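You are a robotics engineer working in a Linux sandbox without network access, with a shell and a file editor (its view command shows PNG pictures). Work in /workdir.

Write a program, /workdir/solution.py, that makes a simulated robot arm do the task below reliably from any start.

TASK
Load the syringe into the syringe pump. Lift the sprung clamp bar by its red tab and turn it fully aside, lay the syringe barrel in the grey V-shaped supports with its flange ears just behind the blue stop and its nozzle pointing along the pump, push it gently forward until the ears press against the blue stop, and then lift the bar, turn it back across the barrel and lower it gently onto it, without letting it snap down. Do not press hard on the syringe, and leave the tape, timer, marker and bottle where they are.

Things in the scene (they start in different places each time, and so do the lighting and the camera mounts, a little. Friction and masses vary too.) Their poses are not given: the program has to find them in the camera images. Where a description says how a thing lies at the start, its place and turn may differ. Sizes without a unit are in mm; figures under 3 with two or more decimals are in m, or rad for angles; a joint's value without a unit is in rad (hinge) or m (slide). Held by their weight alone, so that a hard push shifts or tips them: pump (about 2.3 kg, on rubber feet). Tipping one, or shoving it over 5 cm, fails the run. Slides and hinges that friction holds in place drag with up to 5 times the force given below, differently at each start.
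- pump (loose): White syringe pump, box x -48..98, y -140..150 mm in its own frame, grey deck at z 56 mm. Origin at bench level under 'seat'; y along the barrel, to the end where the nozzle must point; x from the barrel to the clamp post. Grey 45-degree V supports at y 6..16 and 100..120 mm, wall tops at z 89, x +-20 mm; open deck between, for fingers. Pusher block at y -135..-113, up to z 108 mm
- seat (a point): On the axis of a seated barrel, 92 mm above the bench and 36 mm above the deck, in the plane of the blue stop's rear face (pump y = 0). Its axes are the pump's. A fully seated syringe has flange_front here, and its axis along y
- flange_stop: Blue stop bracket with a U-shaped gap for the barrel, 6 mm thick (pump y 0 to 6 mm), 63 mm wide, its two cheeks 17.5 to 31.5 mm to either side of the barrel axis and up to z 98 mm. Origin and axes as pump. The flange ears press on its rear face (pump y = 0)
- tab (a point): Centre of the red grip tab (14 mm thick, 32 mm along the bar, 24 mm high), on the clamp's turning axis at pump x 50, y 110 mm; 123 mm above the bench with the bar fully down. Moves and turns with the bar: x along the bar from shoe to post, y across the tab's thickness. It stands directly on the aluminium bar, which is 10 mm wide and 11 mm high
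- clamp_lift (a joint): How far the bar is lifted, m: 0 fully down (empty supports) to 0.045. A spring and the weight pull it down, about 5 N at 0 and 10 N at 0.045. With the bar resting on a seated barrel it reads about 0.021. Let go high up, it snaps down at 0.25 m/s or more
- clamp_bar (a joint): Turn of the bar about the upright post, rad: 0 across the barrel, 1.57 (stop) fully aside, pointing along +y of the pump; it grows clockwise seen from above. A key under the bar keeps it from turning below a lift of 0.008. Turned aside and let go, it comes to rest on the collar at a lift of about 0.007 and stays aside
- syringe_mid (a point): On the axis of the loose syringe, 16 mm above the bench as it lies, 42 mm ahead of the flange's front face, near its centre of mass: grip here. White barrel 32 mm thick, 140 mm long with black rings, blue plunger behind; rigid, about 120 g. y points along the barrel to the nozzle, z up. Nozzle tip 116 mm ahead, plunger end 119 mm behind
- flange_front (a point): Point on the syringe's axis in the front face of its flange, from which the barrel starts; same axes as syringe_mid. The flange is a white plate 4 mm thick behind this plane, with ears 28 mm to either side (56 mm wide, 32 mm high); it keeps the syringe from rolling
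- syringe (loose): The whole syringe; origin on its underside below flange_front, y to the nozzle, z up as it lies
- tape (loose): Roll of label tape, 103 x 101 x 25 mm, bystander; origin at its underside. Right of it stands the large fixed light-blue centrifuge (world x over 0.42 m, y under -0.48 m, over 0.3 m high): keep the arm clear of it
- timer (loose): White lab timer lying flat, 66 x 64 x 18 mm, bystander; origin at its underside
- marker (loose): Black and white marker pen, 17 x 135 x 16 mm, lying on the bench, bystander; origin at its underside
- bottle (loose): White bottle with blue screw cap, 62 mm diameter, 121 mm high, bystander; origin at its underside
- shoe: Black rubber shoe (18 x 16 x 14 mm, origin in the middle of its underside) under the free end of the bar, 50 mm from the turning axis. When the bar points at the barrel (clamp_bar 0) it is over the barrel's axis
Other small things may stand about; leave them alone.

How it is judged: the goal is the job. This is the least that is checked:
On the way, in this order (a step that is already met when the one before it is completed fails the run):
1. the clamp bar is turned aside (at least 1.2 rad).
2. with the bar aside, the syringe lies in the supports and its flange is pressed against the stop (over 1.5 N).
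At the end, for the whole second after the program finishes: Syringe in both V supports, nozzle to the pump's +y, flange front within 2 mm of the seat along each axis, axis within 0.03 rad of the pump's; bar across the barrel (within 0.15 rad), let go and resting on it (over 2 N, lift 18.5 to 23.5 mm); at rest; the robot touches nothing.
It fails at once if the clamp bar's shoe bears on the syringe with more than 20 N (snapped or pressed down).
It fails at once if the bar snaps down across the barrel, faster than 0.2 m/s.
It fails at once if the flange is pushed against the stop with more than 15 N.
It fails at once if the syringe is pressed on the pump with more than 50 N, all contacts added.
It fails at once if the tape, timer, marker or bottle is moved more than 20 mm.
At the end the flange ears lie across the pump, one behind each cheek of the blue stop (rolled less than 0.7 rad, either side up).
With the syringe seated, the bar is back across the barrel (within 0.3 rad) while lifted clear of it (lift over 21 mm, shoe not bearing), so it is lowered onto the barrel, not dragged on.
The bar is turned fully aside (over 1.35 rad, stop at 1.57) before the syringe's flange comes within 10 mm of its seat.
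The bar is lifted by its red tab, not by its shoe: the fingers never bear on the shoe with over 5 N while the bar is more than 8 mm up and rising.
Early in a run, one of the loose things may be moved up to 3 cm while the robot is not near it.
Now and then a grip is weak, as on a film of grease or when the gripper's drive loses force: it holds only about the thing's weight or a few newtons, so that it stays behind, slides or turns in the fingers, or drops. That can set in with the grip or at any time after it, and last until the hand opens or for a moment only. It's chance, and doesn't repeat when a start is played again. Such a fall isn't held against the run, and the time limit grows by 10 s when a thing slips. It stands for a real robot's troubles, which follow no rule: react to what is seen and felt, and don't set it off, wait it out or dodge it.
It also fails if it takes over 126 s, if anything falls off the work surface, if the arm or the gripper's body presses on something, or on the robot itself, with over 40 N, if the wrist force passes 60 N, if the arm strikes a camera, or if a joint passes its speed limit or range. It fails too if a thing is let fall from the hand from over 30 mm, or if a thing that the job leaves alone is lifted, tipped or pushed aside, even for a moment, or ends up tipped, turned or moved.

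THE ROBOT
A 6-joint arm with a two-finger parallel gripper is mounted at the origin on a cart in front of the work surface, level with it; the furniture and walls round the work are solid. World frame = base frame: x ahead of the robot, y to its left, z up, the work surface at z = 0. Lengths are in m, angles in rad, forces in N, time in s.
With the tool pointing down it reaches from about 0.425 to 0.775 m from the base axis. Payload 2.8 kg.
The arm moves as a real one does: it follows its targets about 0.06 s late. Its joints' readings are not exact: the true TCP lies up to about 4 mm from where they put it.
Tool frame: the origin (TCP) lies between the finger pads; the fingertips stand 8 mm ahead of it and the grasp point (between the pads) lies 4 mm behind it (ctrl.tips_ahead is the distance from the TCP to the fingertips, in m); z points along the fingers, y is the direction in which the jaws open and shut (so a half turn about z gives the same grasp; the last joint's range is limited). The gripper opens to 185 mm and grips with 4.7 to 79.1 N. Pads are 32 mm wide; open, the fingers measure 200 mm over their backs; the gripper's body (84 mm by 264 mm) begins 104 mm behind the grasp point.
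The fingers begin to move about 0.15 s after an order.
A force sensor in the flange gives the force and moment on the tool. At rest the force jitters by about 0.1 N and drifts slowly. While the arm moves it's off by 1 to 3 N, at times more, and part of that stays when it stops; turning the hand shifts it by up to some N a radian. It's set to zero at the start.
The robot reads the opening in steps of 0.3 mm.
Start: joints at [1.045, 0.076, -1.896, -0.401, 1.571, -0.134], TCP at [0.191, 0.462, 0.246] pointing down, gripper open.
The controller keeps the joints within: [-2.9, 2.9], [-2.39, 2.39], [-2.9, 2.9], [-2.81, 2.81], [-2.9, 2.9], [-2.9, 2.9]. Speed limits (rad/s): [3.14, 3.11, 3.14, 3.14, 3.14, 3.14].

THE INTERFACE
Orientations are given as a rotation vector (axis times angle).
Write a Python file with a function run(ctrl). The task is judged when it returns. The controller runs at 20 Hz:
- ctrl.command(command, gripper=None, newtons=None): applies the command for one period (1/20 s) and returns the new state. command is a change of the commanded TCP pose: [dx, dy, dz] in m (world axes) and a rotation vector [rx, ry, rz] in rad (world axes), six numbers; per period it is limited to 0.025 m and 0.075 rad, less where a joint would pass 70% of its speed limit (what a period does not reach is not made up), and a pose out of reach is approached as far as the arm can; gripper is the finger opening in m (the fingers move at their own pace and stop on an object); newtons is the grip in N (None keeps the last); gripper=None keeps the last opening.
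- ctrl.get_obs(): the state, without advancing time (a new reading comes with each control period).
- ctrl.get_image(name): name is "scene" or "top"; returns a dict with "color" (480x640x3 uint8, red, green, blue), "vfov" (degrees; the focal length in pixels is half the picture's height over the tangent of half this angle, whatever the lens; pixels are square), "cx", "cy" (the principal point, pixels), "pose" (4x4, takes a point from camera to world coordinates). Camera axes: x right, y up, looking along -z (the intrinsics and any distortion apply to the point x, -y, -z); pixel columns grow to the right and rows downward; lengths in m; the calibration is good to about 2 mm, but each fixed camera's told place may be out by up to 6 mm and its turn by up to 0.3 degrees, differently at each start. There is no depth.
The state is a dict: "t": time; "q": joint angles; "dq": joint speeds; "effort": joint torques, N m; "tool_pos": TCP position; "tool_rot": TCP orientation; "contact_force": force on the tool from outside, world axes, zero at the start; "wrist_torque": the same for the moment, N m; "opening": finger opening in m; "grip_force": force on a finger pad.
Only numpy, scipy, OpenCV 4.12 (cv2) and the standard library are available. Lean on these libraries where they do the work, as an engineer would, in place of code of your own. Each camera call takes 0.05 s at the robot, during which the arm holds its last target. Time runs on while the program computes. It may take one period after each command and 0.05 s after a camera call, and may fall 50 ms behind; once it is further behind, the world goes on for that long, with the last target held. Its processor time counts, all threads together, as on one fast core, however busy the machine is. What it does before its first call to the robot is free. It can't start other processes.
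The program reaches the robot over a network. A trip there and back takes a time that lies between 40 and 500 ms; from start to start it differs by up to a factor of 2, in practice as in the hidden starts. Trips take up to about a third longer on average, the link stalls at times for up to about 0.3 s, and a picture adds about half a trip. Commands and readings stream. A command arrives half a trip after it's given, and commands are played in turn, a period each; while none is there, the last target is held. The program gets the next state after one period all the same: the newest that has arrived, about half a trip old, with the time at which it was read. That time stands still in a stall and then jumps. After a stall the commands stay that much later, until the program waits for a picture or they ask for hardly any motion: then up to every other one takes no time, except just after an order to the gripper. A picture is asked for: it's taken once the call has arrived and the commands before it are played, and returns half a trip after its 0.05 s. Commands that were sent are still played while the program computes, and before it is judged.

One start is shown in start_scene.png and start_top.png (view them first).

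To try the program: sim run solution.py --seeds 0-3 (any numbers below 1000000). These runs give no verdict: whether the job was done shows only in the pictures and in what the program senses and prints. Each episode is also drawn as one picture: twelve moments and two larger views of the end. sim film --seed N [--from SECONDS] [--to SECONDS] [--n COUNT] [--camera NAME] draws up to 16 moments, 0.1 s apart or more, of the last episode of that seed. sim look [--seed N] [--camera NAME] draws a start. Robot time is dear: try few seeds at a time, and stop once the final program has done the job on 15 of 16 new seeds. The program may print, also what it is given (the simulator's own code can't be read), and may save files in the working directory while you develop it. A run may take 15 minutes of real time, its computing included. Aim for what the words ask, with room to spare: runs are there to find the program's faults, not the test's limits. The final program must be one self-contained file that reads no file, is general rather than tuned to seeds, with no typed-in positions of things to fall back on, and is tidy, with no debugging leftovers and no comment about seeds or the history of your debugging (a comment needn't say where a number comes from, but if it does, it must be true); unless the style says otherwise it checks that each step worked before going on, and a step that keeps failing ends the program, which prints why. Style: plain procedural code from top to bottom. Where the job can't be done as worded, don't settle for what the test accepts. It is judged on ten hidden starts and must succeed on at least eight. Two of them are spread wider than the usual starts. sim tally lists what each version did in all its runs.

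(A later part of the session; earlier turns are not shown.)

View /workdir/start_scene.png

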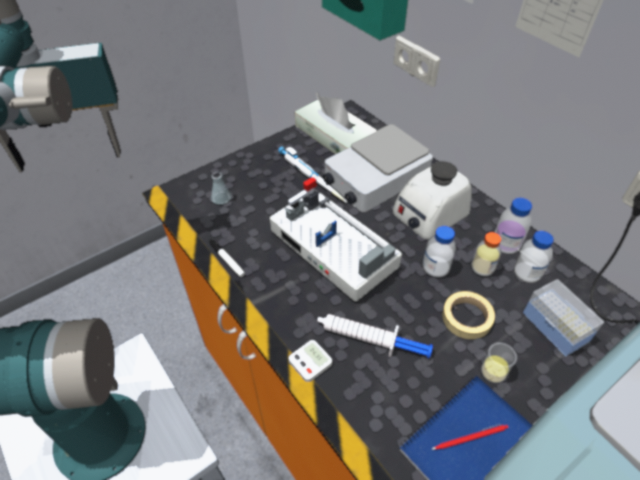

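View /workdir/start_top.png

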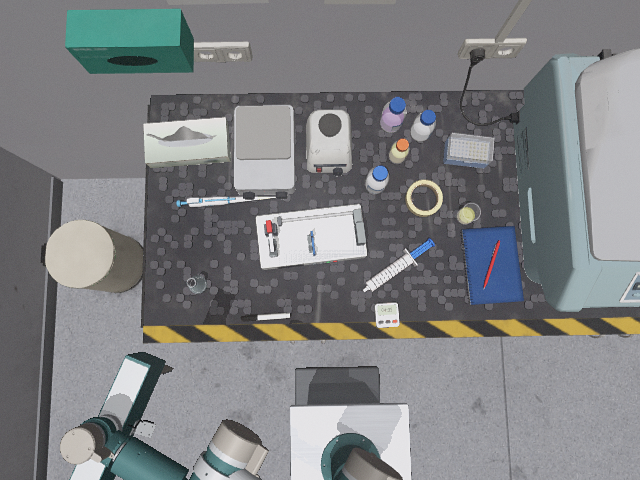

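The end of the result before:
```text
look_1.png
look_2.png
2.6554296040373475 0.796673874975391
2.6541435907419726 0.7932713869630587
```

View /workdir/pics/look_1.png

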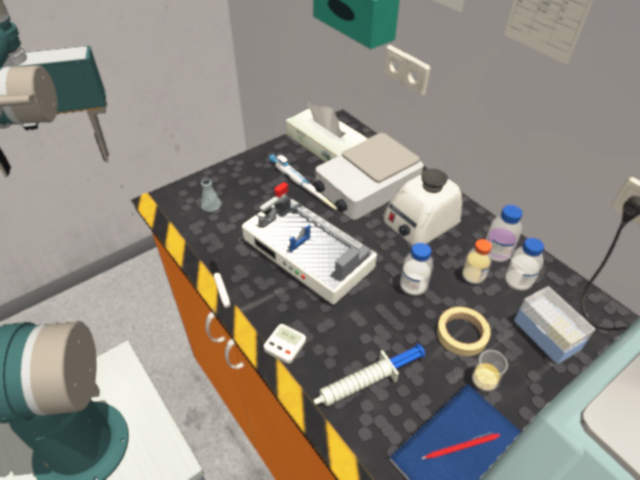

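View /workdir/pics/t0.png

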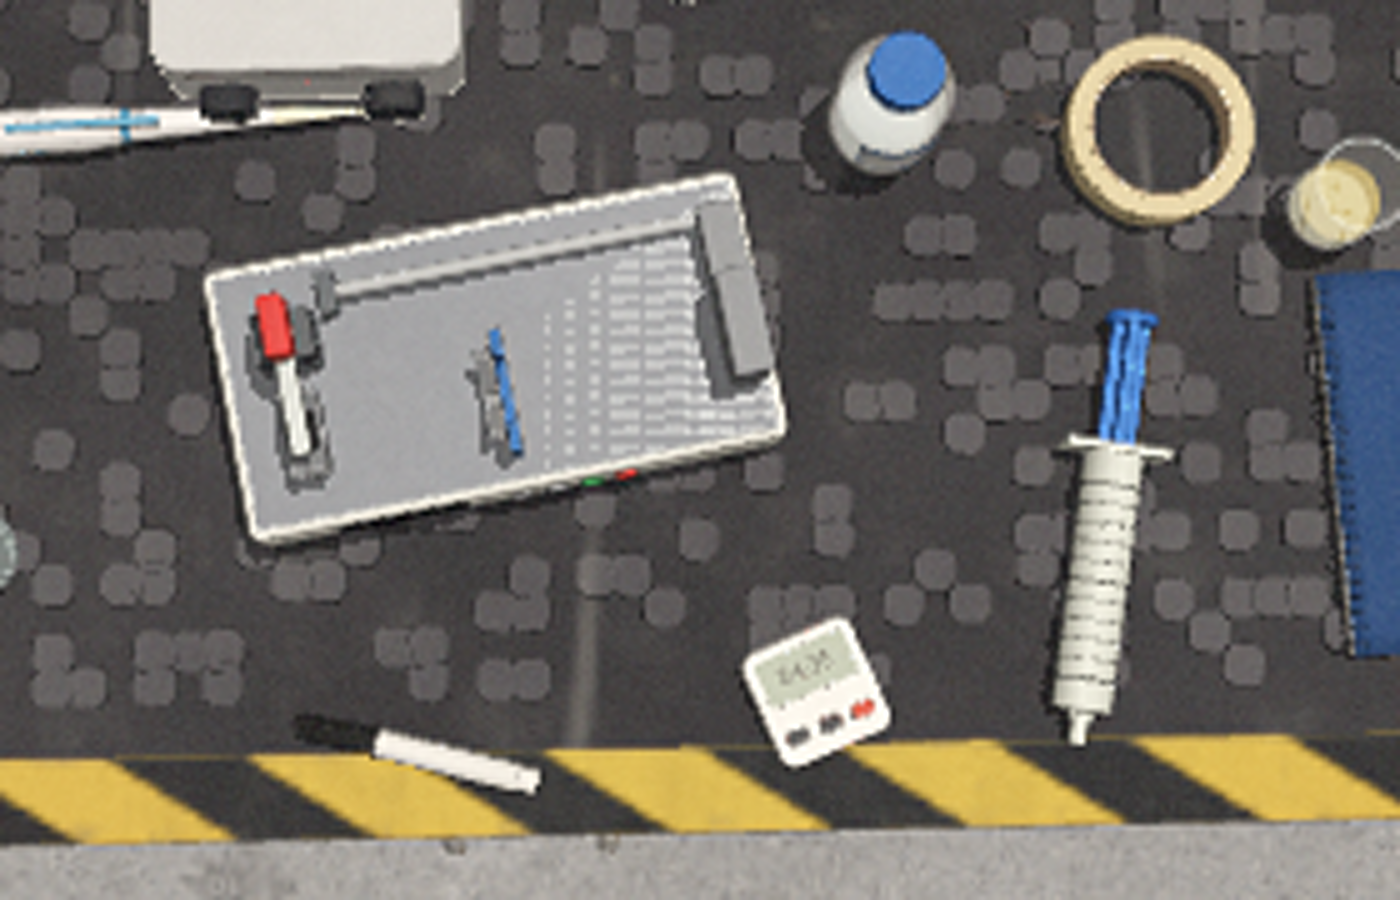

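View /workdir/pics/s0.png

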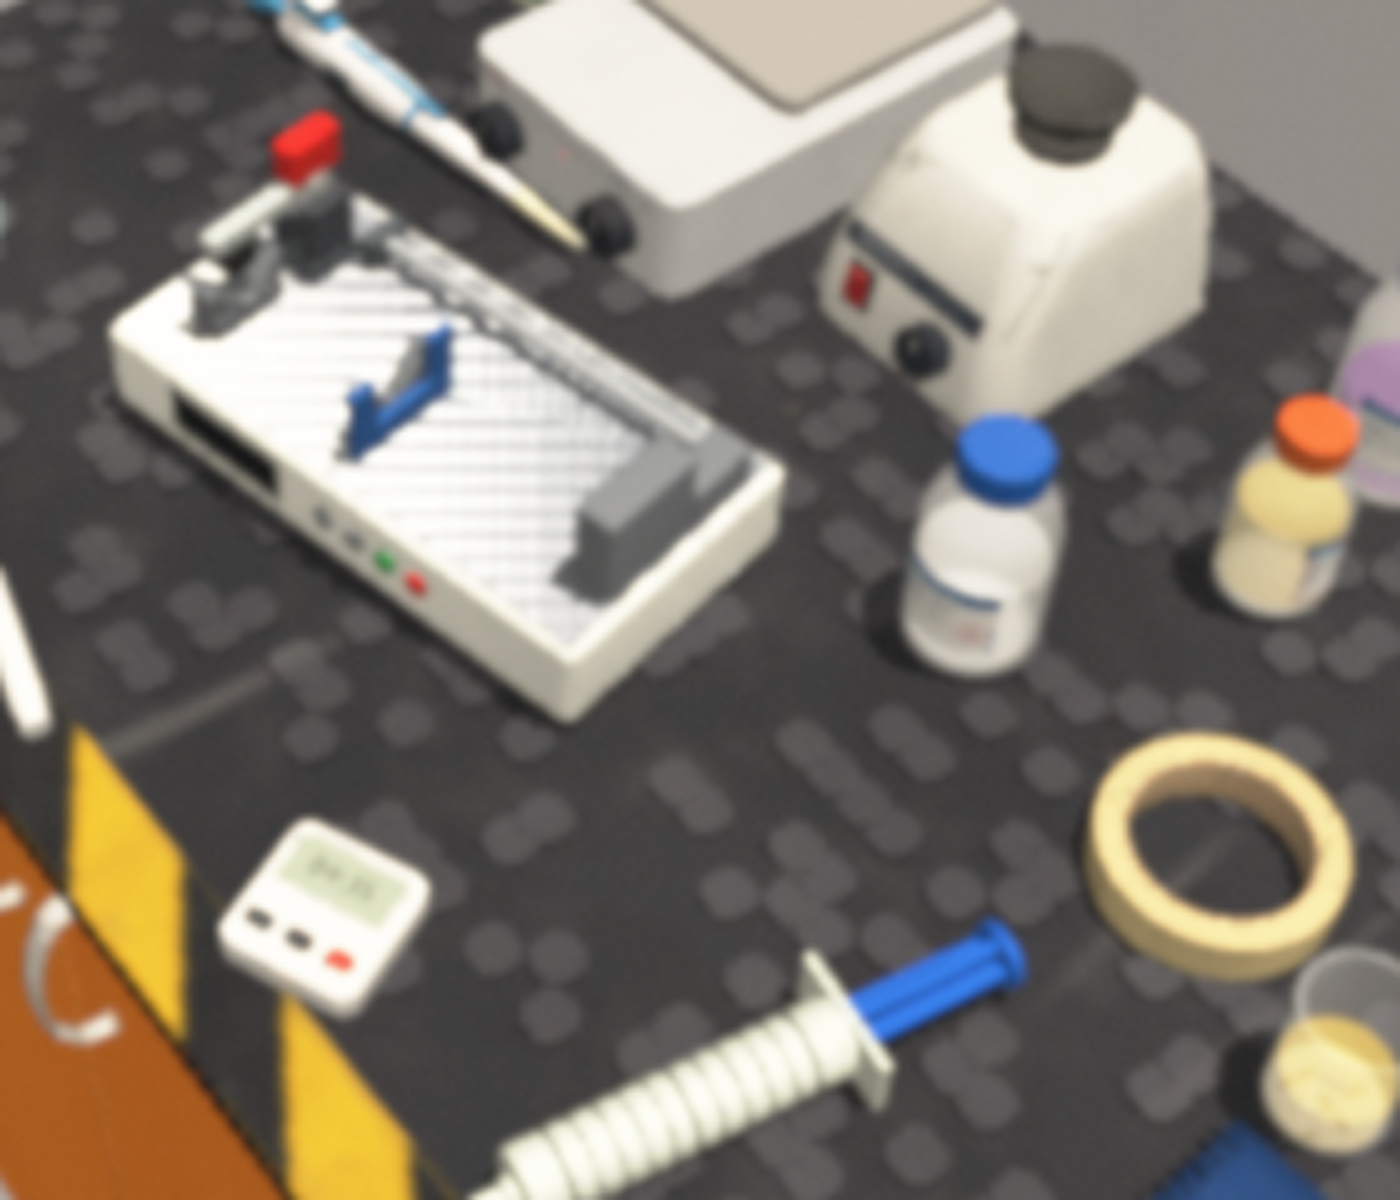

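```bash
cd /workdir; mkdir -p looks; for s in $(seq 2 25); do sim look --seed $s --camera top >/dev/null; cp pics/look_$s.png looks/top_$s.png; done; python3 -c "
import cv2,numpy as np
im=[cv2.imread(f'looks/top_{s}.png') for s in range(2,26)]
print(im[0].shape)
im=[i[100:370,130:560] for i in im]
cv2.imwrite('pics/m.png',np.vstack([np.hstack(im[i:i+4]) for i in range(0,24,4)]))
"; sim tally
```

View /workdir/pics/m.png

```text
(480, 640, 3)
version 1, grab.py: 2 runs, on seeds 0-1; peak wrist force 0 N, highest fall 0 mm, largest shift of a thing to be left alone 0 mm
The program as it stands hasn't run.
```

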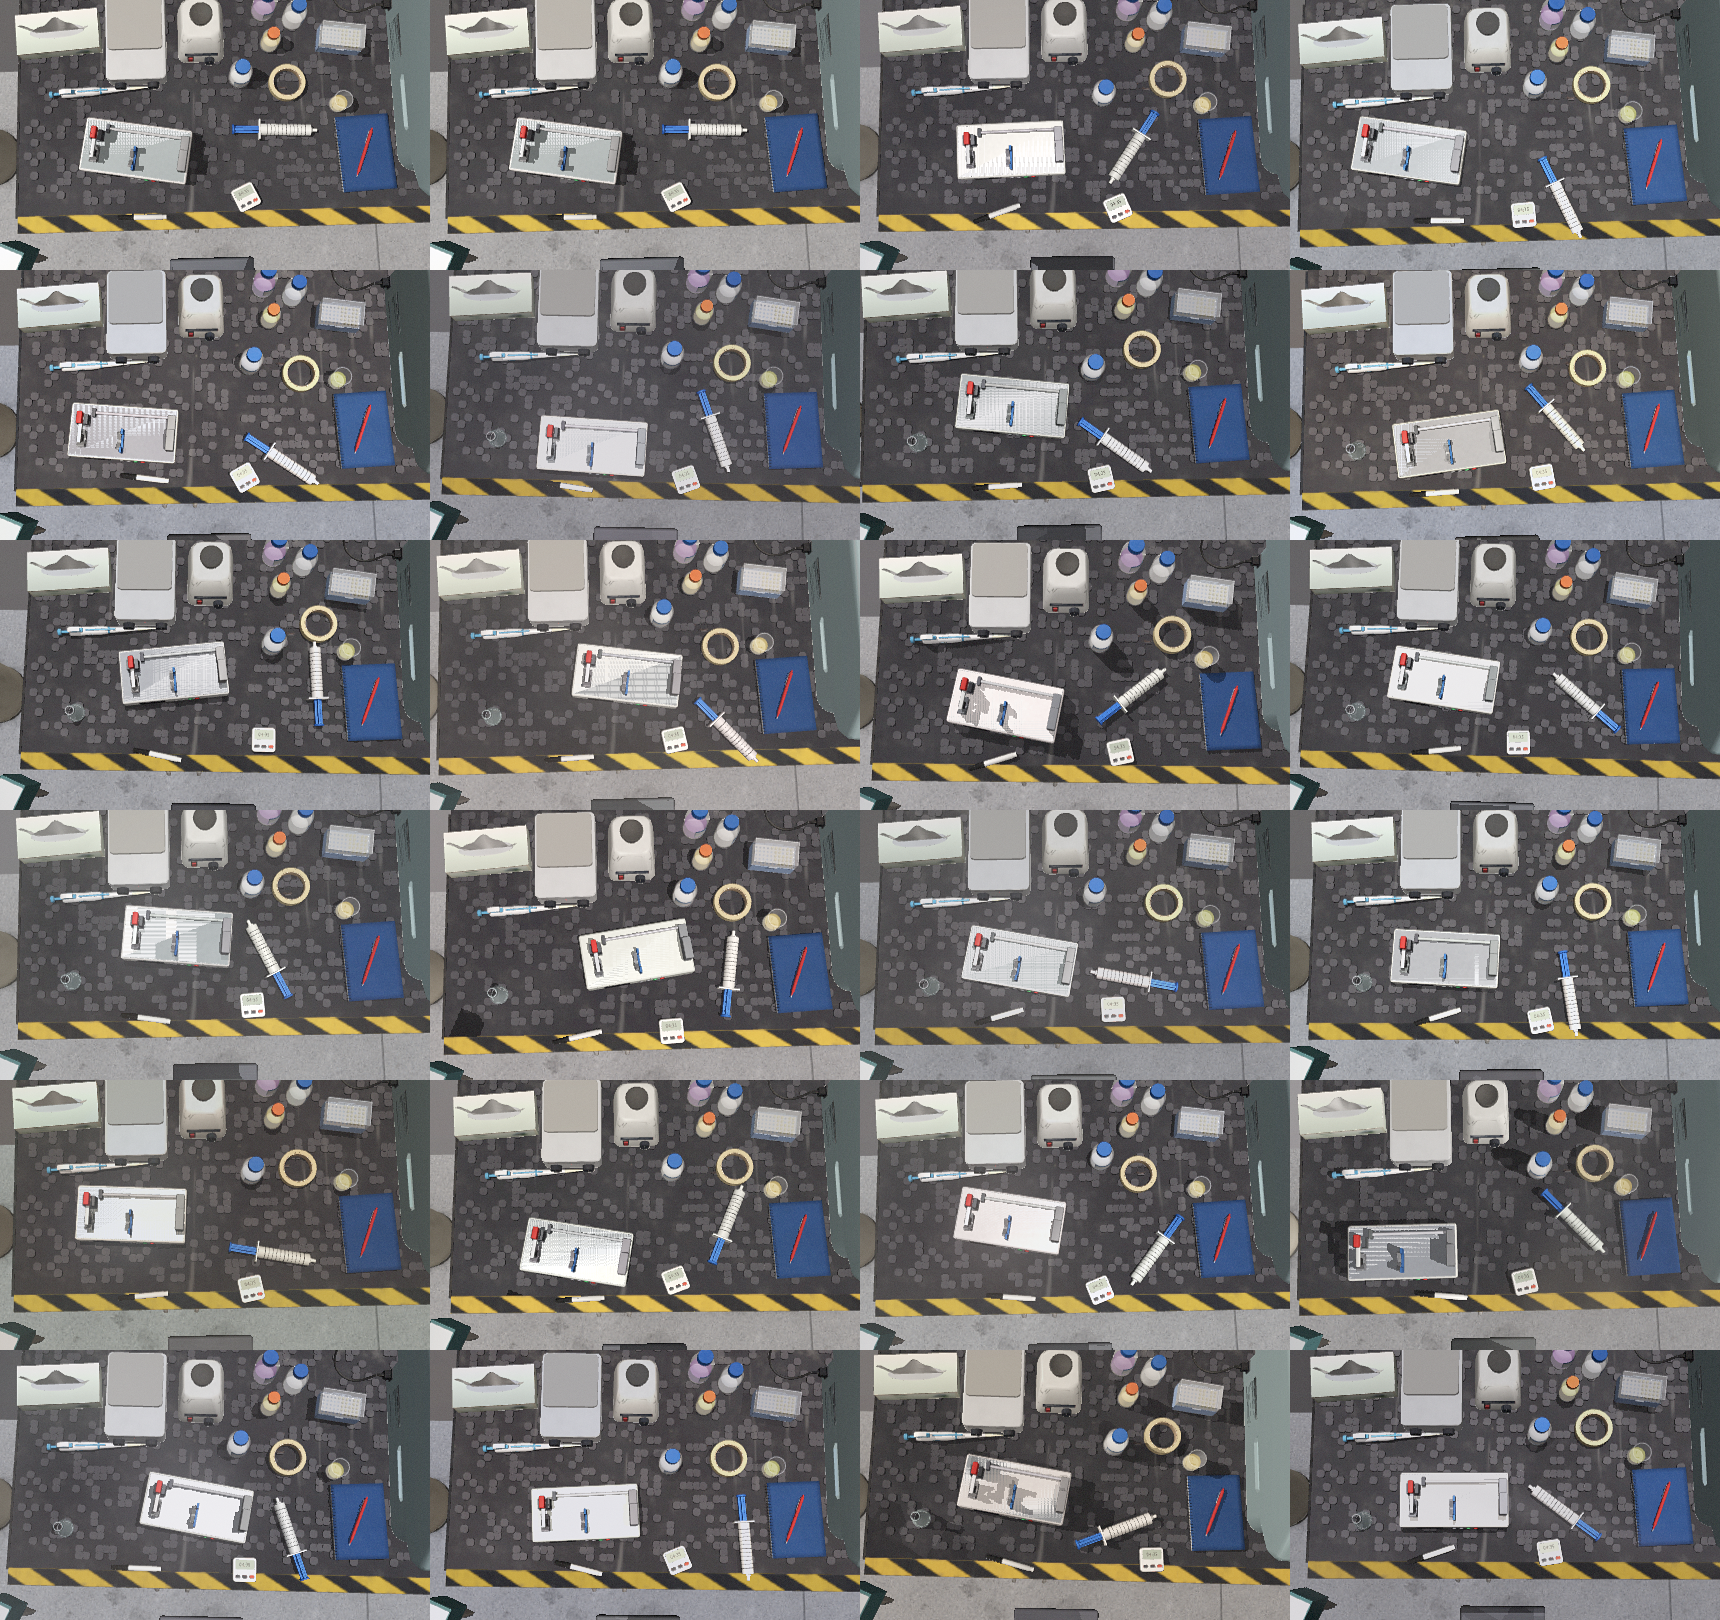

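```bash
cd /workdir; cat > v2.py <<'E'
import pickle,cv2,numpy as np,glob
for f in sorted(glob.glob('data/*'))[:2]:
    d=pickle.load(open(f,'rb'))
    rows=[]
    for n in ('top','scene'):
        c=d[n]['color'].astype(np.float32)
        r,g,b=c[...,0],c[...,1],c[...,2]
        red=(r-np.maximum(g,b))/(r+30); blue=(b-r)/(b+30)
        blue2=(b-r)/255
        white=c.min(2)/255
        sl=(slice(130,440),slice(180,540))
        rows.append(np.hstack([np.clip(x[sl],0,1)*255 for x in (red,blue2,white)]))
    cv2.imwrite(f'pics/c{f[5]}.png',cv2.resize(np.vstack(rows),None,fx=1.6,fy=1.6))
d=pickle.load(open(sorted(glob.glob('data/*'))[0],'rb'))
c=d['top']['color']
print(c[224,254],c[235,425],c[240,301],c[260,480],c[174,381],c[270,421],c[200,300])
c=d['scene']['color']
print(c[190,281],c[358,408],c[242,300])
E
python3 v2.py
```

View /workdir/pics/c0.png

```text
[235  87  80] [ 92 151 221] [ 78 130 190] [ 58  87 130] [ 82 131 196] [241 240 226] [78 75 77]
[201  42  37] [ 55 123 229] [ 52  89 141]
[ WARN:0@0.200] global loadsave.cpp:1063 imwrite_ Unsupported depth image for selected encoder is fallbacked to CV_8U.
```

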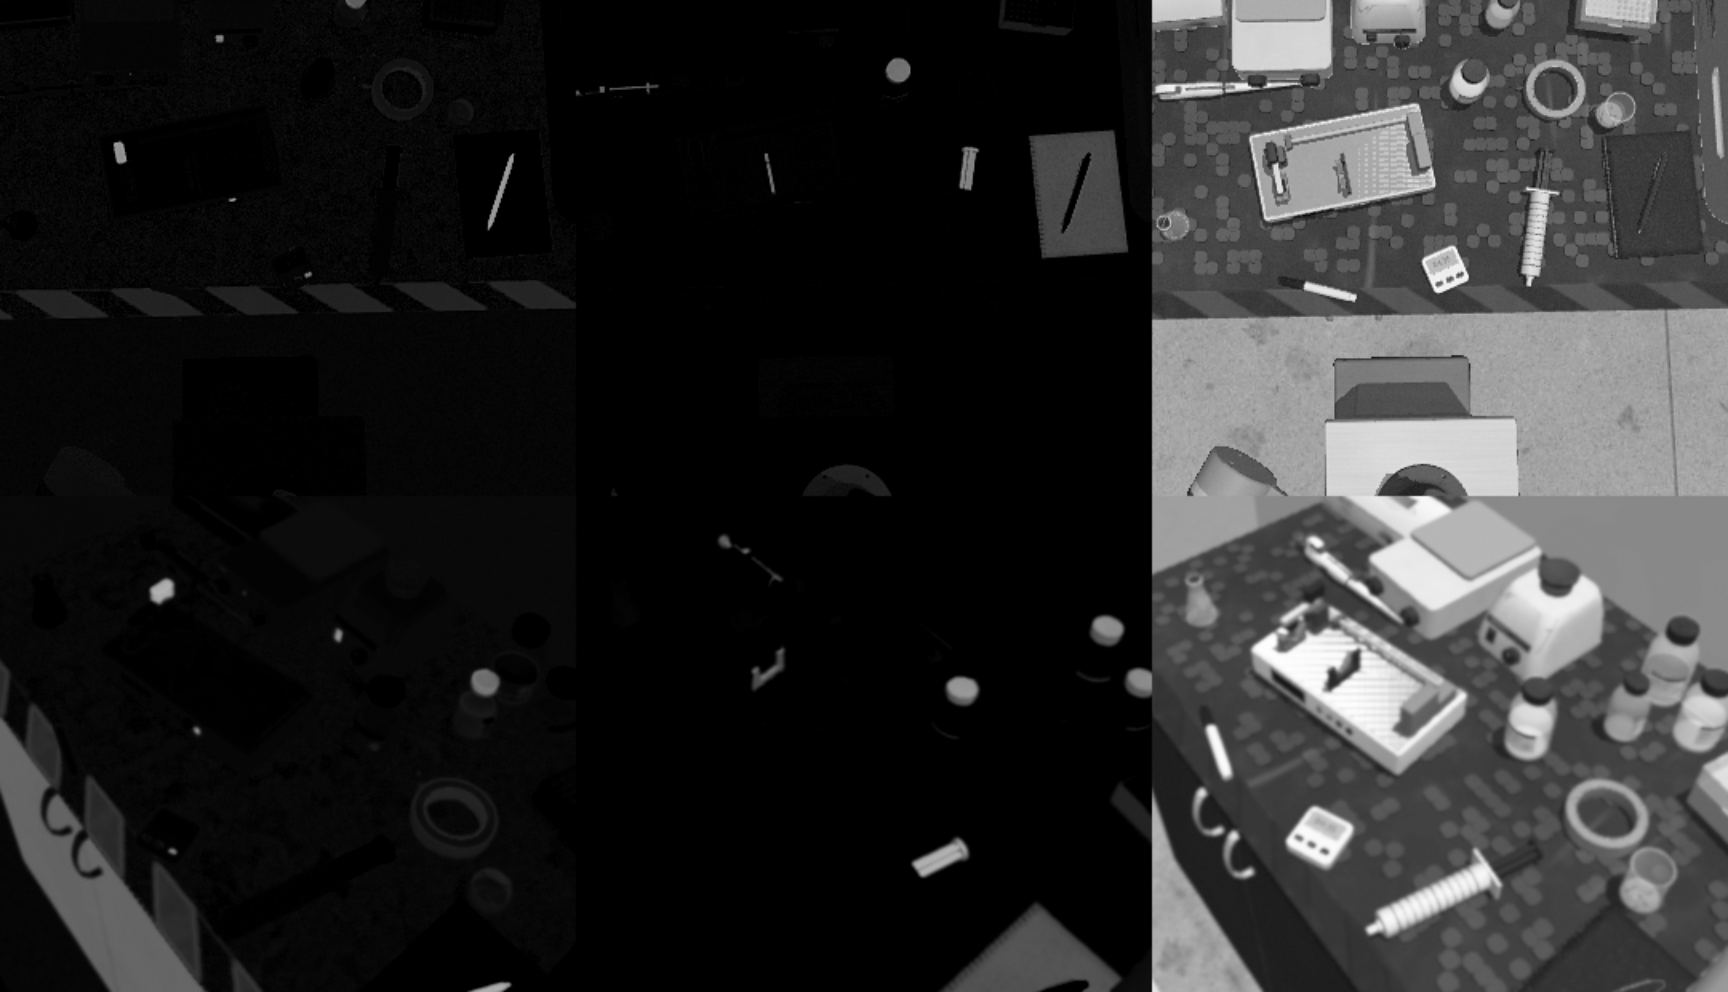

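```bash
cd /workdir; cat > vis.py <<'E'
import cv2
import numpy as np
from scipy.ndimage import map_coordinates
from scipy.optimize import minimize

TAB = np.array([0.050, 0.110, 0.123])
RADIUS = 0.016

def rot_z(a):
    return np.array([[np.cos(a), -np.sin(a), 0], [np.sin(a), np.cos(a), 0], [0, 0, 1]])
def unit(v):
    return v / np.linalg.norm(v)

def make_view(image, shift=np.zeros(3)):
    r, g, b = cv2.split(cv2.GaussianBlur(image["color"].astype(np.float32) / 255, (0, 0), 0.6))
    return {"focal": r.shape[0] / 2 / np.tan(np.radians(image["vfov"]) / 2),
            "centre": np.array([image["cx"], image["cy"]]),
            "axes": image["pose"][:3, :3] * [1, -1, -1],
            "eye": image["pose"][:3, 3] + shift,
            "red": np.maximum(r - np.maximum(g, b), 0), "blue": np.maximum(b - r, 0),
            "white": np.minimum(np.minimum(r, g), b)}

def project(view, points):
    p = (points - view["eye"]) @ view["axes"]
    return view["centre"] + view["focal"] * p[..., :2] / p[..., 2:]
def ray(view, pixel):
    return unit(view["axes"] @ np.append((pixel - view["centre"]) / view["focal"], 1))
def at_height(view, pixel, z):
    d = ray(view, pixel)
    return view["eye"] + d * (z - view["eye"][2]) / d[2]
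def shade(view, colour, points):
    uv = project(view, points)
    return map_coordinates(view[colour], [uv[..., 1], uv[..., 0]], order=1)
def blobs(view, colour, level, smallest, largest):
    _, _, stats, centres = cv2.connectedComponentsWithStats((view[colour] > level).astype(np.uint8))
    return [c for c, area in zip(centres[1:], stats[1:, cv2.CC_STAT_AREA]) if smallest <= area <= largest]

def polish(score, start, steps):
    steps = np.asarray(steps)
    simplex = np.vstack([np.zeros(len(steps)), np.eye(len(steps))])
    best = minimize(lambda u: -score(start + u * steps), simplex[0], method="Nelder-Mead",
                    options={"initial_simplex": simplex, "xatol": 0.03, "fatol": 1e-3, "maxfev": 300})
    return start + best.x * steps, -best.fun

def pump_outline(margin):
    x, y = np.linspace(-0.038, 0.088, 15), np.linspace(-0.130, 0.140, 40)
    return np.array([(-0.048 - margin, v, 0.054) for v in y] + [(0.098 + margin, v, 0.054) for v in y]
                    + [(v, -0.140 - margin, 0.054) for v in x] + [(v, 0.150 + margin, 0.054) for v in x])
INNER, OUTER = pump_outline(-0.0025), pump_outline(0.0025)
STOP = np.array([(x, 0.003, 0.095) for x in (-0.028, -0.022, 0.022, 0.028)])

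def find_pump(top):
    def outline(pose, inner=INNER, outer=OUTER):
        turn, origin = rot_z(pose[2]).T, np.append(pose[:2], 0)
        return np.mean(shade(top, "white", origin + inner @ turn) - shade(top, "white", origin + outer @ turn))
    wide = pump_outline(-0.007), pump_outline(0.007)
    guesses = []
    for pixel in blobs(top, "red", 0.25, 25, 160):
        tab = at_height(top, pixel, TAB[2])
        for yaw in np.arange(-np.pi, np.pi, 0.04):
            origin = tab - rot_z(yaw) @ TAB
            if shade(top, "blue", origin + STOP @ rot_z(yaw).T).mean() > 0.05:
                pose = np.append(origin[:2], yaw)
                guesses.append((outline(pose, *wide), pose, tab))
    if not guesses: return None
    s0, pose, tab = max(guesses, key=lambda g: g[0])
    pose, score = polish(outline, pose, [0.002, 0.002, 0.015])
    return pose, tab, s0, score

def heading(yaw, pitch):
    return np.array([np.cos(yaw) * np.cos(pitch), np.sin(yaw) * np.cos(pitch), np.sin(pitch)])

def strip(y0, y1, half, n):
    return [(y, s * half) for y in np.linspace(y0, y1, n) for s in (-1, 1)]
E_=0.0025
PL_IN = np.array(strip(-0.068, -0.012, 0.010 - E_, 8) + strip(-0.077 + E_, -0.077 + E_, 0.004, 2)+ strip(-0.004 - E_, -0.004 - E_, 0.004, 2))
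PL_OUT = np.array(strip(-0.068, -0.012, 0.010 + E_, 8) + strip(-0.077 - E_, -0.077 - E_, 0.004, 2)+ strip(-0.004 + E_, -0.004 + E_, 0.004, 2))
BA_IN = np.array(strip(0.010, 0.135, RADIUS - E_, 16))
BA_OUT = np.array(strip(0.010, 0.135, RADIUS + E_, 16))

def syringe_match(view, pose):
    axis = heading(pose[3], pose[4])
    frame = np.array([axis, unit(np.cross(axis, pose[:3] - view["eye"]))])
    def sh(c, pts): return shade(view, c, pose[:3] + pts @ frame).mean()
    return sh("blue", PL_IN) - sh("blue", PL_OUT), sh("white", BA_IN) - sh("white", BA_OUT)

def find_syringe(top):
    guesses = []
    for pixel in blobs(top, "blue", 0.33, 90, 450):
        mid = at_height(top, pixel, RADIUS)
        for yaw in np.arange(-np.pi, np.pi, 0.06):
            pose = np.array([*(mid + 0.041 * heading(yaw, 0)), yaw, 0])
            guesses.append((sum(syringe_match(top, pose)), pose))
    s0,pose = max(guesses, key=lambda g: g[0])
    full=lambda p: np.array([p[0],p[1],RADIUS,p[2],0])
    p, s = polish(lambda p: sum(syringe_match(top, full(p))), pose[[0,1,3]], [0.002,0.002,0.02])
    return full(p), s0, syringe_match(top, full(p))
E
cat > v3.py <<'E'
from vis import *
import pickle,glob,time
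np.set_printoptions(precision=4,suppress=True)
D=[pickle.load(open(f,'rb')) for f in sorted(glob.glob('data/*'))[:2]]
ims=[D[0]['top'],D[0]['top2'],D[1]['top'],D[1]['top2']]
for s in range(3,26):
    im=dict(D[0]['top']); im['color']=cv2.imread(f'looks/top_{s}.png')[...,::-1]; ims.append(im)
out=[]
for im in ims:
    t=time.time(); v=make_view(im); p=find_pump(v); t1=time.time(); s=find_syringe(v); t2=time.time()
    print(p[0],(p[1]-rot_z(p[0][2])@TAB)[:2]-p[0][:2],'%.2f %.2f'%p[2:],s[0],'%.2f'%s[1],np.array(s[2]),'%.2f %.2f'%(t1-t,t2-t1))
    # rectified
    def rect(o,ax,z,xr,yr):
        X,Y=np.meshgrid(np.arange(*xr,0.0005),np.arange(*yr,0.0005))
        P=np.array([o[0],o[1],z])+X[...,None]*ax+Y[...,None]*np.array([ax[1],-ax[0],0])
        uv=project(v,P).astype(np.float32)
        return cv2.remap(np.ascontiguousarray(im['color'][...,::-1]),uv[...,0],uv[...,1],cv2.INTER_CUBIC)
    out.append(rect(s[0],heading(s[0][3],0),0.016,(-.1,.18),(-.04,.04)))
m=np.mean(out,0).astype(np.uint8); m=cv2.resize(m,None,fx=3,fy=3)
for x in range(0,m.shape[1],60): cv2.line(m,(x,0),(x,15),(0,0,255))
for y in range(0,m.shape[0],60): cv2.line(m,(0,y),(15,y),(0,0,255))
cv2.imwrite('pics/m.png',np.vstack([m]+[np.hstack(out[i:i+3]) for i in range(0,27,3)]))
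E
python3 v3.py
```

View /workdir/pics/m.png

```text
[0.5508 0.1201 0.1778] [0.0008 0.0003] 0.46 0.42 [ 0.5218 -0.2046  0.016   2.9724  0.    ] 0.68 [0.3926 0.322 ] 0.07 0.13
[0.5508 0.1201 0.1781] [0.0008 0.0003] 0.46 0.42 [ 0.5218 -0.2046  0.016   2.9719  0.    ] 0.69 [0.3918 0.3228] 0.05 0.13
[ 0.4973  0.1613 -0.1986] [0.0009 0.0011] 0.61 0.43 [ 0.4415 -0.0704  0.016  -0.6173  0.    ] 0.76 [0.4192 0.3497] 0.07 0.12
[ 0.4973  0.1613 -0.1986] [0.0009 0.0012] 0.62 0.43 [ 0.4414 -0.0704  0.016  -0.6176  0.    ] 0.76 [0.4194 0.3502] 0.05 0.12
[ 0.4991  0.2127 -0.1576] [0.0002 0.0031] 0.48 0.28 [ 0.5796 -0.117   0.016  -1.5964  0.    ] 0.69 [0.4095 0.3165] 0.05 0.13
[0.5012 0.1692 0.0266] [0.0008 0.0025] 0.59 0.31 [ 0.5647 -0.174   0.016   2.546   0.    ] 0.61 [0.3484 0.305 ] 0.05 0.12
[ 0.5005  0.2607 -0.1617] [0.0027 0.0004] 0.50 0.41 [ 0.4327 -0.1235  0.016  -2.7162  0.    ] 0.80 [0.4235 0.3876] 0.05 0.12
[ 0.4684  0.2437 -0.0901] [0.0005 0.0029] 0.50 0.27 [ 0.4366 -0.1382  0.016  -2.1728  0.    ] 0.72 [0.4054 0.341 ] 0.05 0.14
[ 0.4323  0.1495 -0.0939] [-0.0004 -0.0038] 0.48 0.25 [ 0.531  -0.1694  0.016  -2.8515  0.    ] 0.63 [0.3665 0.2836] 0.07 0.21
[ 0.5375  0.1711 -0.1144] [ 0.0016 -0.0001] 0.50 0.41 [ 0.4769 -0.0681  0.016  -2.2086  0.    ] 0.65 [0.4199 0.384 ] 0.10 0.22
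[0.4386 0.1466 0.1203] [0.0019 0.0011] 0.44 0.28 [ 0.559  -0.1062  0.016  -2.455   0.    ] 0.56 [0.3929 0.2779] 0.09 0.24
[0.5439 0.1147 0.077 ] [ 0.0041 -0.005 ] 0.50 0.26 [ 0.4988 -0.2705  0.016   0.005   0.    ] 0.54 [0.3901 0.3019] 0.11 0.25
[ 0.5342  0.0487 -0.1379] [0.0028 0.0013] 0.47 0.25 [ 0.4404 -0.1845  0.016  -2.3952  0.    ] 0.51 [0.3408 0.2855] 0.11 0.21
[ 0.4591  0.1921 -0.2187] [0.0038 0.0014] 0.61 0.45 [ 0.4855 -0.1156  0.016  -0.9362  0.    ] 0.67 [0.3949 0.3374] 0.10 0.22
[ 0.5273  0.1645 -0.182 ] [0.0013 0.0028] 0.55 0.28 [ 0.4624 -0.2397  0.016   0.8205  0.    ] 0.67 [0.3773 0.2981] 0.11 0.23
[ 0.5627  0.1046 -0.0948] [0.0019 0.0024] 0.48 0.33 [ 0.4897 -0.1555  0.016   0.453   0.    ] 0.70 [0.3713 0.3352] 0.11 0.23
[0.5144 0.021  0.1489] [0.004  0.0021] 0.57 0.40 [ 0.4451 -0.2156  0.016  -0.1383  0.    ] 0.77 [0.4051 0.382 ] 0.10 0.23
[ 0.4972  0.1539 -0.1928] [0.0039 0.0022] 0.45 0.37 [ 0.4612 -0.1929  0.016   1.3686  0.    ] 0.62 [0.3415 0.3039] 0.11 0.22
[ 0.5048  0.1665 -0.0831] [-0.0002 -0.0046] 0.50 0.30 [ 0.4725 -0.1592  0.016  -3.0111  0.    ] 0.80 [0.4334 0.3872] 0.09 0.15
[ 0.543   0.2254 -0.0533] [0.002  0.0025] 0.53 0.36 [ 0.4651 -0.1059  0.016  -1.7513  0.    ] 0.57 [0.3427 0.2569] 0.05 0.12
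[ 0.4442  0.1931 -0.1845] [-0.0011 -0.0045] 0.54 0.27 [ 0.5013 -0.2012  0.016  -0.4122  0.    ] 0.56 [0.3959 0.3013] 0.05 0.13
[ 0.5272  0.184  -0.1901] [-0.001  -0.0047] 0.46 0.21 [ 0.4988 -0.2365  0.016   2.4876  0.    ] 0.67 [0.3711 0.3325] 0.05 0.12
[0.4443 0.2739 0.0099] [ 0.0013 -0.001 ] 0.44 0.37 [ 0.574  -0.1527  0.016  -2.39    0.    ] 0.43 [0.3441 0.2737] 0.05 0.13
[ 0.477   0.0532 -0.2138] [0.0024 0.0023] 0.49 0.24 [ 0.3806 -0.2052  0.016   0.2979  0.    ] 0.62 [0.3911 0.2786] 0.05 0.12
[0.4678 0.1561 0.0294] [-0.0003  0.003 ] 0.53 0.26 [ 0.4593 -0.2572  0.016  -3.0918  0.    ] 0.69 [0.406  0.3349] 0.05 0.12
[ 0.5265  0.1655 -0.2094] [0.0017 0.0006] 0.50 0.29 [ 0.4282 -0.0659  0.016  -1.2409  0.    ] 0.65 [0.3721 0.3385] 0.05 0.12
[ 0.4997  0.1374 -0.019 ] [0.0011 0.0025] 0.55 0.42 [ 0.4652 -0.1844  0.016   0.9052  0.    ] 0.55 [0.3429 0.3224] 0.05 0.12
```

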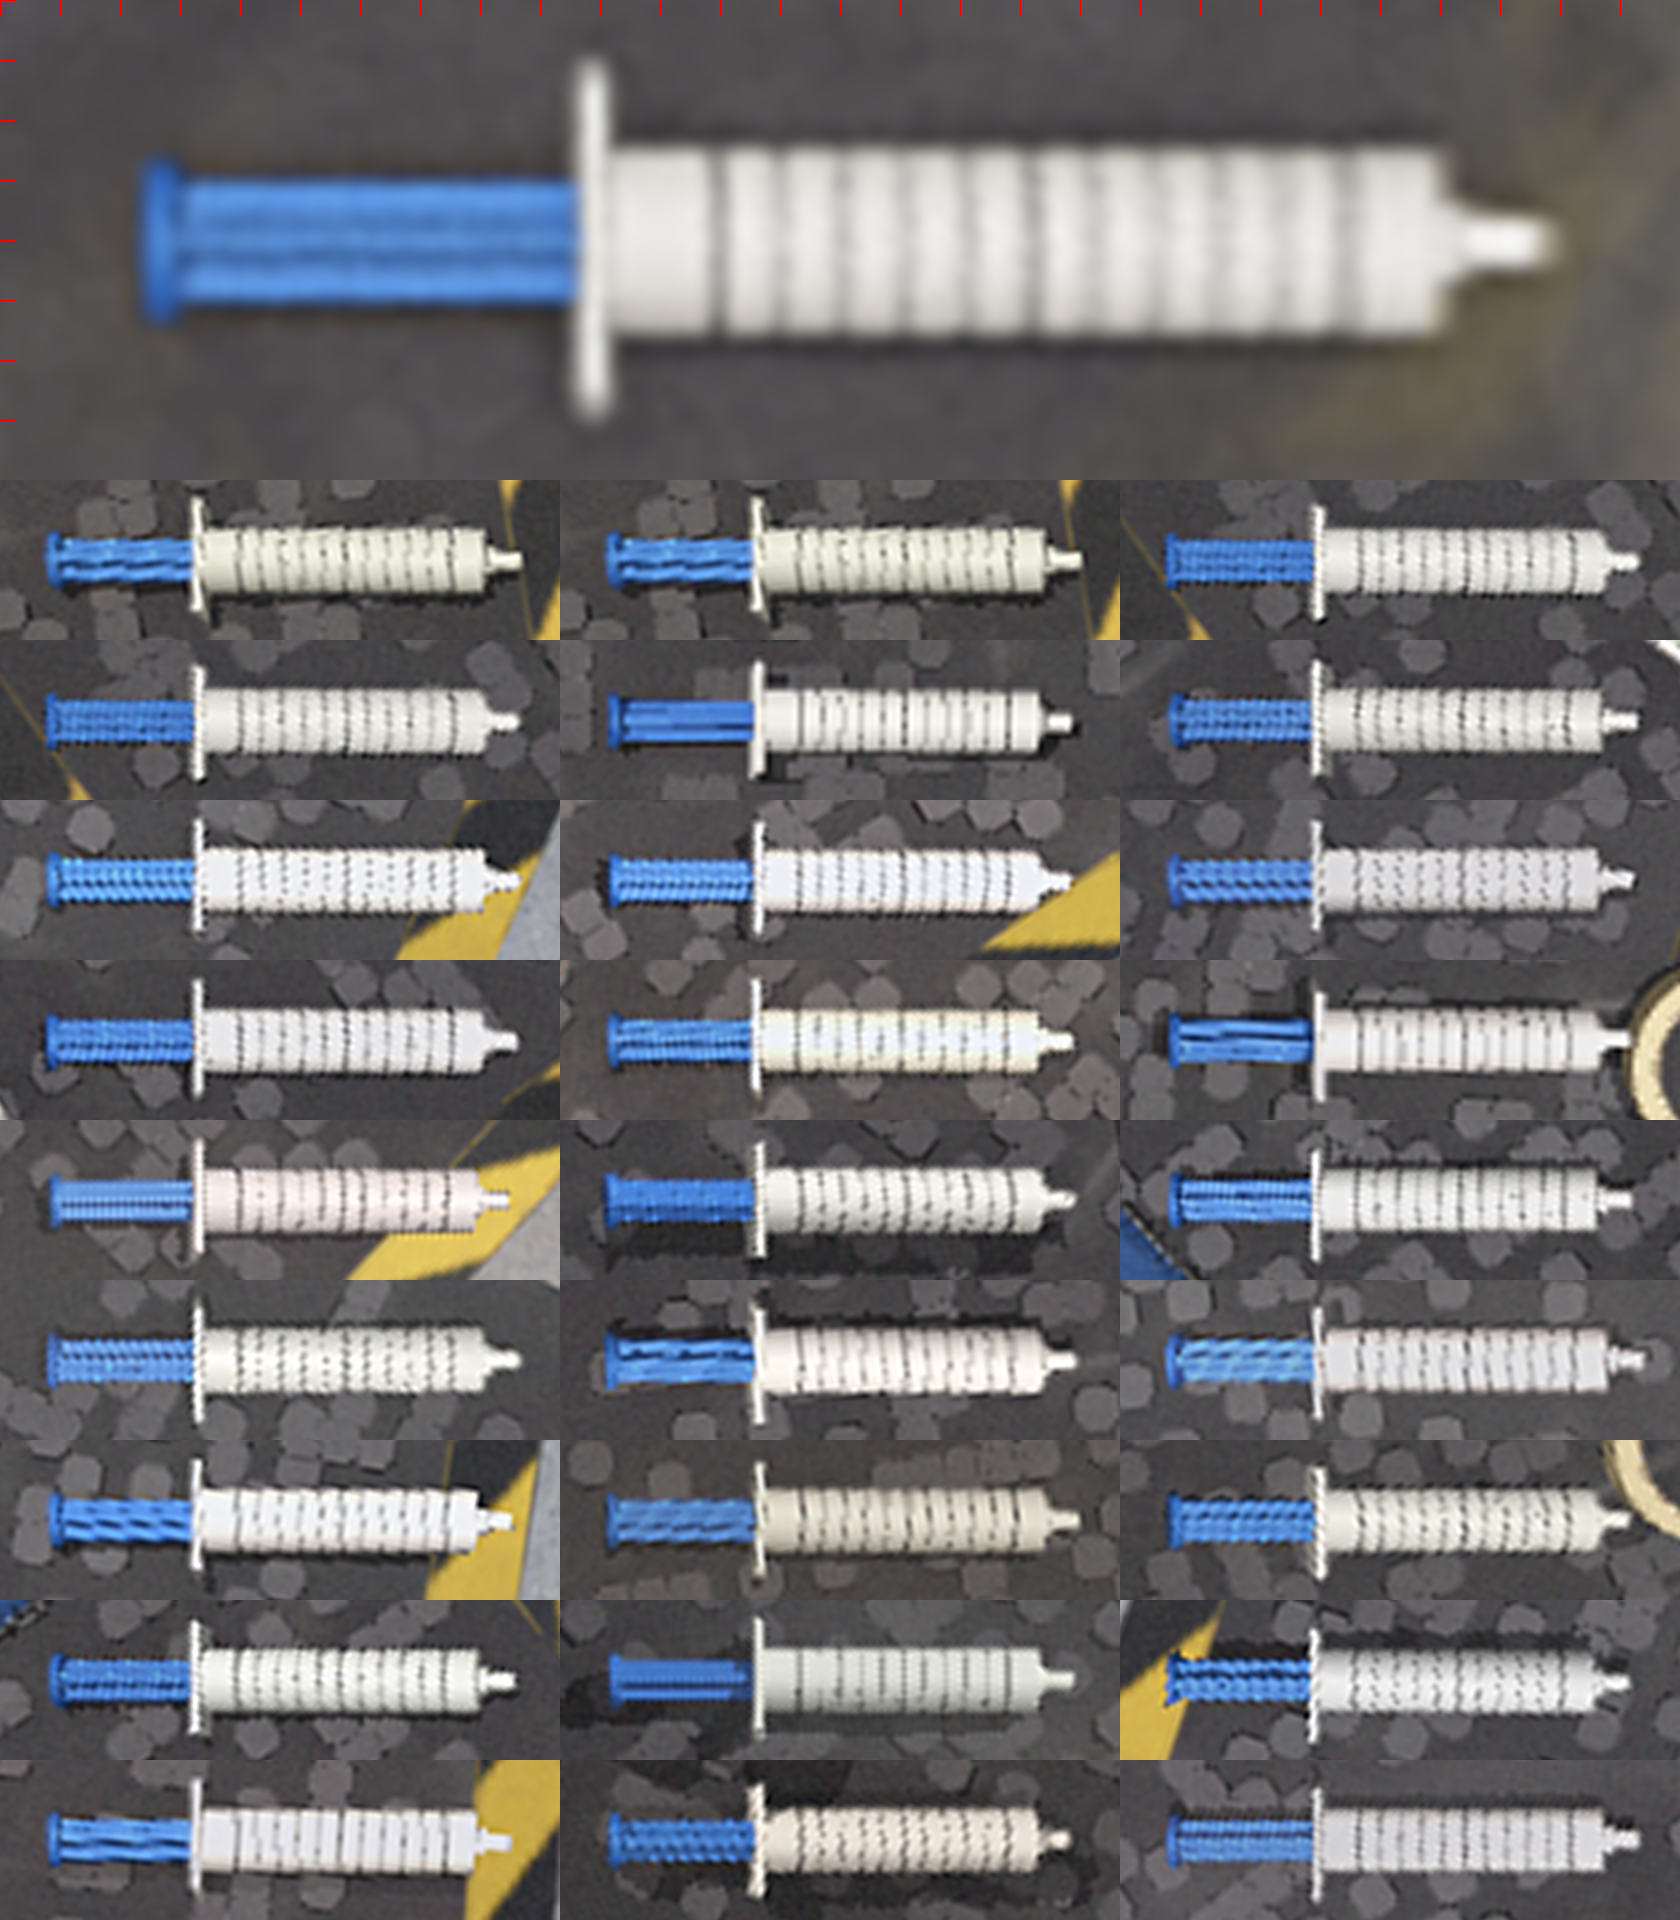

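```bash
cd /workdir; cat > mot.py <<'E'
from scipy.spatial.transform import Rotation
import pickle
arm = {}
LOG=[]; IMS=[]
def orientation(pose):
    return Rotation.from_euler("ZYX", [pose[3], pose[4], pose[5] + np.pi])
def step(ctrl, pose=None, gripper=None, newtons=None):
    pose = arm["pose"] if pose is None else pose
    turn = (orientation(pose) * orientation(arm["pose"]).inv()).as_rotvec()
    o = ctrl.command(np.append(pose[:3] - arm["pose"][:3], turn), gripper, newtons)
    arm["pose"] = pose
    LOG.append((arm.get('tag'),pose.copy(),o))
    return o
def hold(ctrl,s,**k):
    return [step(ctrl,**k) for _ in range(int(s*20))]
def move(ctrl, pos, yaw=None, speed=0.25, spin=1.3, **k):
    start=arm["pose"]; goal=np.array([*pos, start[3] if yaw is None else yaw,0,0])
    d=goal-start; L=np.linalg.norm(d[:3])
    T=max(1.57*L/speed,1.57*np.abs(d[3:]).max()/spin,np.sqrt(5*L/1.0),0.1)
    n=int(np.ceil(T*20))
    for i in range(1,n+1): o=step(ctrl,start+d*(1-np.cos(np.pi*i/n))/2,**k)
    return o
def init(ctrl):
    o=ctrl.get_obs(); e=Rotation.from_rotvec(o['tool_rot']).as_euler('ZYX')
    arm['pose']=np.array([*o['tool_pos'],e[0],e[1],e[2]%(2*np.pi)-np.pi])
def tag(t): arm['tag']=t
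def snap(ctrl,name):
    im=ctrl.get_image(name); IMS.append((arm.get('tag'),name,im,arm['pose'].copy())); return im
def rep(t,obs):
    F=np.mean([o['contact_force'] for o in obs[-4:]],0); o=obs[-1]
    print(t,'t=%.2f'%o['t'],'err',np.round((o['tool_pos']-arm['pose'][:3])*1e3,2),'F',np.round(F,2),'T',np.round(o['wrist_torque'],3),'open %.1f grip %.1f'%(o['opening']*1e3,o['grip_force']))
    return F,o
E
cat > e1_.py <<'E'
def run(ctrl):
    try: go(ctrl)
    finally: pickle.dump((LOG,IMS),open('e1.pkl','wb'))
def go(ctrl):
    init(ctrl); tag('start')
    top=make_view(snap(ctrl,'top')); snap(ctrl,'scene')
    pump,tab,_,_=find_pump(top); syr=find_syringe(top)[0]; yaw=pump[2]; R=rot_z(yaw); Z=np.array([0,0,1.])
    print(pump,tab,syr)
    tag('over'); move(ctrl,tab+Z*0.06,yaw-np.pi/2,gripper=0.075,newtons=4.7); rep('over',hold(ctrl,1)); snap(ctrl,'scene'); snap(ctrl,'top')
    tag('down'); move(ctrl,tab+Z*0.005,speed=0.06); F0,_=rep('down',hold(ctrl,1))
    def cal(w,ax,name):
        tag(name); F0,_=rep('pre',hold(ctrl,0.3))
        F,o=rep(name,hold(ctrl,2,gripper=0.0,newtons=4.7))
        d=(o['opening']-w)/2*-np.sign((F-F0)@ax)
        return ax*-d
    d=cal(0.032,R[:,0],'calx'); snap(ctrl,'scene'); tab=tab+d; print(d)
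    hold(ctrl,0.5,gripper=0.055); move(ctrl,tab+Z*0.005); hold(ctrl,0.7)
    d=cal(0.032,R[:,0],'calx2'); tab=tab+d; print(d)
    hold(ctrl,0.7,gripper=0.075);tag('turn'); move(ctrl,tab+Z*0.005,yaw); hold(ctrl,0.7)
    d=cal(0.014,R[:,1],'caly'); tab=tab+d; print(d)
    hold(ctrl,0.5,gripper=0.04); move(ctrl,tab+Z*0.005); hold(ctrl,0.7)
    d=cal(0.014,R[:,1],'caly2'); tab=tab+d; print(d)
    tag('stiff')
    for dy in (0.0005,0.001,-0.0005,-0.001,0):
        move(ctrl,tab+Z*0.005+R[:,1]*dy); rep('dy %g'%dy,hold(ctrl,0.9))
    tag('grip'); rep('grip',hold(ctrl,1,gripper=0,newtons=40))
    tag('lift'); move(ctrl,tab+Z*0.019,speed=0.03); rep('lift',hold(ctrl,1))
    tag('turn2'); move(ctrl,tab+Z*0.019,yaw-1.53,spin=0.9); rep('turn',hold(ctrl,1))
    for a in (1.55,1.57,1.58):
        move(ctrl,tab+Z*0.019,yaw-a); rep('turn %g'%a,hold(ctrl,.8))
    move(ctrl,tab+Z*0.019,yaw-1.56)
    tag('lower')
    for h in (9,8,7,6.5):
        move(ctrl,tab+Z*(0.005+h/1e3),speed=0.02); rep('low %g'%h,hold(ctrl,.9))
    tag('open'); rep('open',hold(ctrl,1,gripper=0.04))
    tag('up'); move(ctrl,tab+Z*0.08); rep('up',hold(ctrl,.8)); snap(ctrl,'scene'); snap(ctrl,'top')
E
cat vis.py mot.py e1_.py > e1.py; sim run e1.py --seeds 0
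```

```text
seed 0: ran (48.63 s)
  peaks (forces smoothed over 0.04 s; joint_speed as a share of its limit): {'wrist_N': 11.63, 'joint_speed': 0.41}
  printed:
    [ 0.49728193  0.16130591 -0.19859522] [0.56892561 0.2604237  0.123     ] [ 0.44147447 -0.07041129  0.016      -0.61725849  0.        ]
    over t=5.57 err [0.29 0.36 0.94] F [ -2.34 -17.18   0.15] T [-0.616  0.081 -0.167] open 74.9 grip 0.0
    down t=9.29 err [0.29 0.34 0.75] F [ -1.83 -17.15   0.3 ] T [-0.607  0.064 -0.154] open 74.9 grip 0.0
    pre t=9.58 err [0.29 0.34 0.75] F [ -1.72 -17.2    0.25] T [-0.614  0.059 -0.146] open 74.9 grip 0.0
    calx t=11.59 err [0.06 0.49 0.64] F [-10.9  -15.3    7.44] T [-0.163  2.461 -0.12 ] open 41.8 grip 4.7
    [-0.00478016  0.000962   -0.        ]
    pre t=13.89 err [-0.39  0.09  0.02] F [ -1.66 -17.12  -0.27] T [-0.593  0.061 -0.148] open 55.0 grip 0.0
    calx2 t=15.78 err [-0.37  0.34  0.23] F [ -6.16 -18.53  -4.3 ] T [-0.947  1.182 -0.108] open 31.9 grip 4.7
    [ 3.52924091e-05 -7.10252484e-06  0.00000000e+00]
    pre t=19.49 err [0.38 0.6  1.1 ] F [ 7.04 -8.15 -0.26] T [-0.304 -0.239 -0.095] open 74.9 grip 0.0
    caly t=21.49 err [0.15 0.45 0.87] F [  5.31 -14.32   4.3 ] T [-1.879  0.334 -0.053] open 14.1 grip 4.7
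    [-1.20348338e-05 -5.98010265e-05 -0.00000000e+00]
    pre t=23.03 err [0.07 0.74 0.84] F [ 7.39 -7.92  0.01] T [-0.299 -0.251 -0.103] open 39.9 grip 0.0
    caly2 t=25.09 err [0.29 0.16 0.81] F [  3.52 -10.13   1.72] T [-0.839  0.726 -0.028] open 14.1 grip 4.7
    [-1.20348338e-05 -5.98010265e-05 -0.00000000e+00]
    dy 0.0005 t=26.03 err [ 0.21 -0.27  0.81] F [  3.61 -10.12   1.79] T [-0.843  0.724 -0.022] open 14.1 grip 4.7
    dy 0.001 t=26.92 err [ 0.26 -0.56  0.76] F [  1.54 -13.1    3.94] T [-1.538  1.232 -0.037] open 14.1 grip 4.7
    dy -0.0005 t=28.10 err [0.55 0.92 0.76] F [  1.55 -13.15   4.06] T [-1.537  1.231 -0.038] open 14.1 grip 4.7
    dy -0.001 t=29.08 err [0.65 1.41 0.77] F [  1.56 -13.06   4.01] T [-1.529  1.236 -0.042] open 14.1 grip 4.7
    dy 0 t=30.07 err [0.45 0.43 0.76] F [  1.54 -13.01   3.92] T [-1.534  1.229 -0.033] open 14.1 grip 4.7
    grip t=31.08 err [0.45 0.42 0.76] F [  1.01 -13.52   4.31] T [-1.621  1.416 -0.02 ] open 13.8 grip 40.0
    lift t=32.81 err [-0.11  0.25  0.36] F [  6.55 -10.17  -7.32] T [-0.797 -0.28  -0.089] open 13.8 grip 40.0
    turn t=36.54 err [0.3  0.37 1.05] F [ -5.87 -20.15  -6.45] T [-1.461  1.099 -0.054] open 13.8 grip 40.0
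    turn 1.55 t=37.42 err [0.3  0.36 1.04] F [ -6.11 -20.18  -6.94] T [-1.46   1.155 -0.054] open 13.8 grip 40.0
    turn 1.57 t=38.32 err [0.54 0.43 1.31] F [ -3.54 -19.55  -7.25] T [-1.257  0.22   0.358] open 13.8 grip 40.0
    turn 1.58 t=39.24 err [0.59 0.44 1.39] F [ -1.13 -19.1   -7.16] T [-1.282 -0.155  0.784] open 13.8 grip 40.2
    low 9 t=40.59 err [0.56 0.5  1.2 ] F [ -0.75 -19.61  -5.9 ] T [-1.335 -0.36  -0.242] open 13.8 grip 40.0
    low 8 t=41.64 err [0.43 0.45 0.8 ] F [  1.78 -18.62  -6.03] T [-1.097 -0.932 -0.24 ] open 13.8 grip 40.0
    low 7 t=42.59 err [0.26 0.43 0.9 ] F [  2.57 -18.01  -5.28] T [-0.856 -1.101 -0.204] open 13.8 grip 40.0
    low 6.5 t=43.59 err [0.48 0.49 1.29] F [ -1.5  -19.84   1.93] T [-1.366  0.006 -0.206] open 13.8 grip 40.0
    open t=44.61 err [-0.38  0.54 -0.33] F [ -1.7  -17.08   0.29] T [-0.62  0.06 -0.15] open 39.9 grip 0.0
    up t=46.02 err [-0.28  0.57 -0.45] F [ -1.68 -17.02  -0.67] T [-0.598  0.075 -0.143] open 39.9 grip 0.0
seed 0 drawn, picture: /workdir/pics/film_3_0.png
1 run
```

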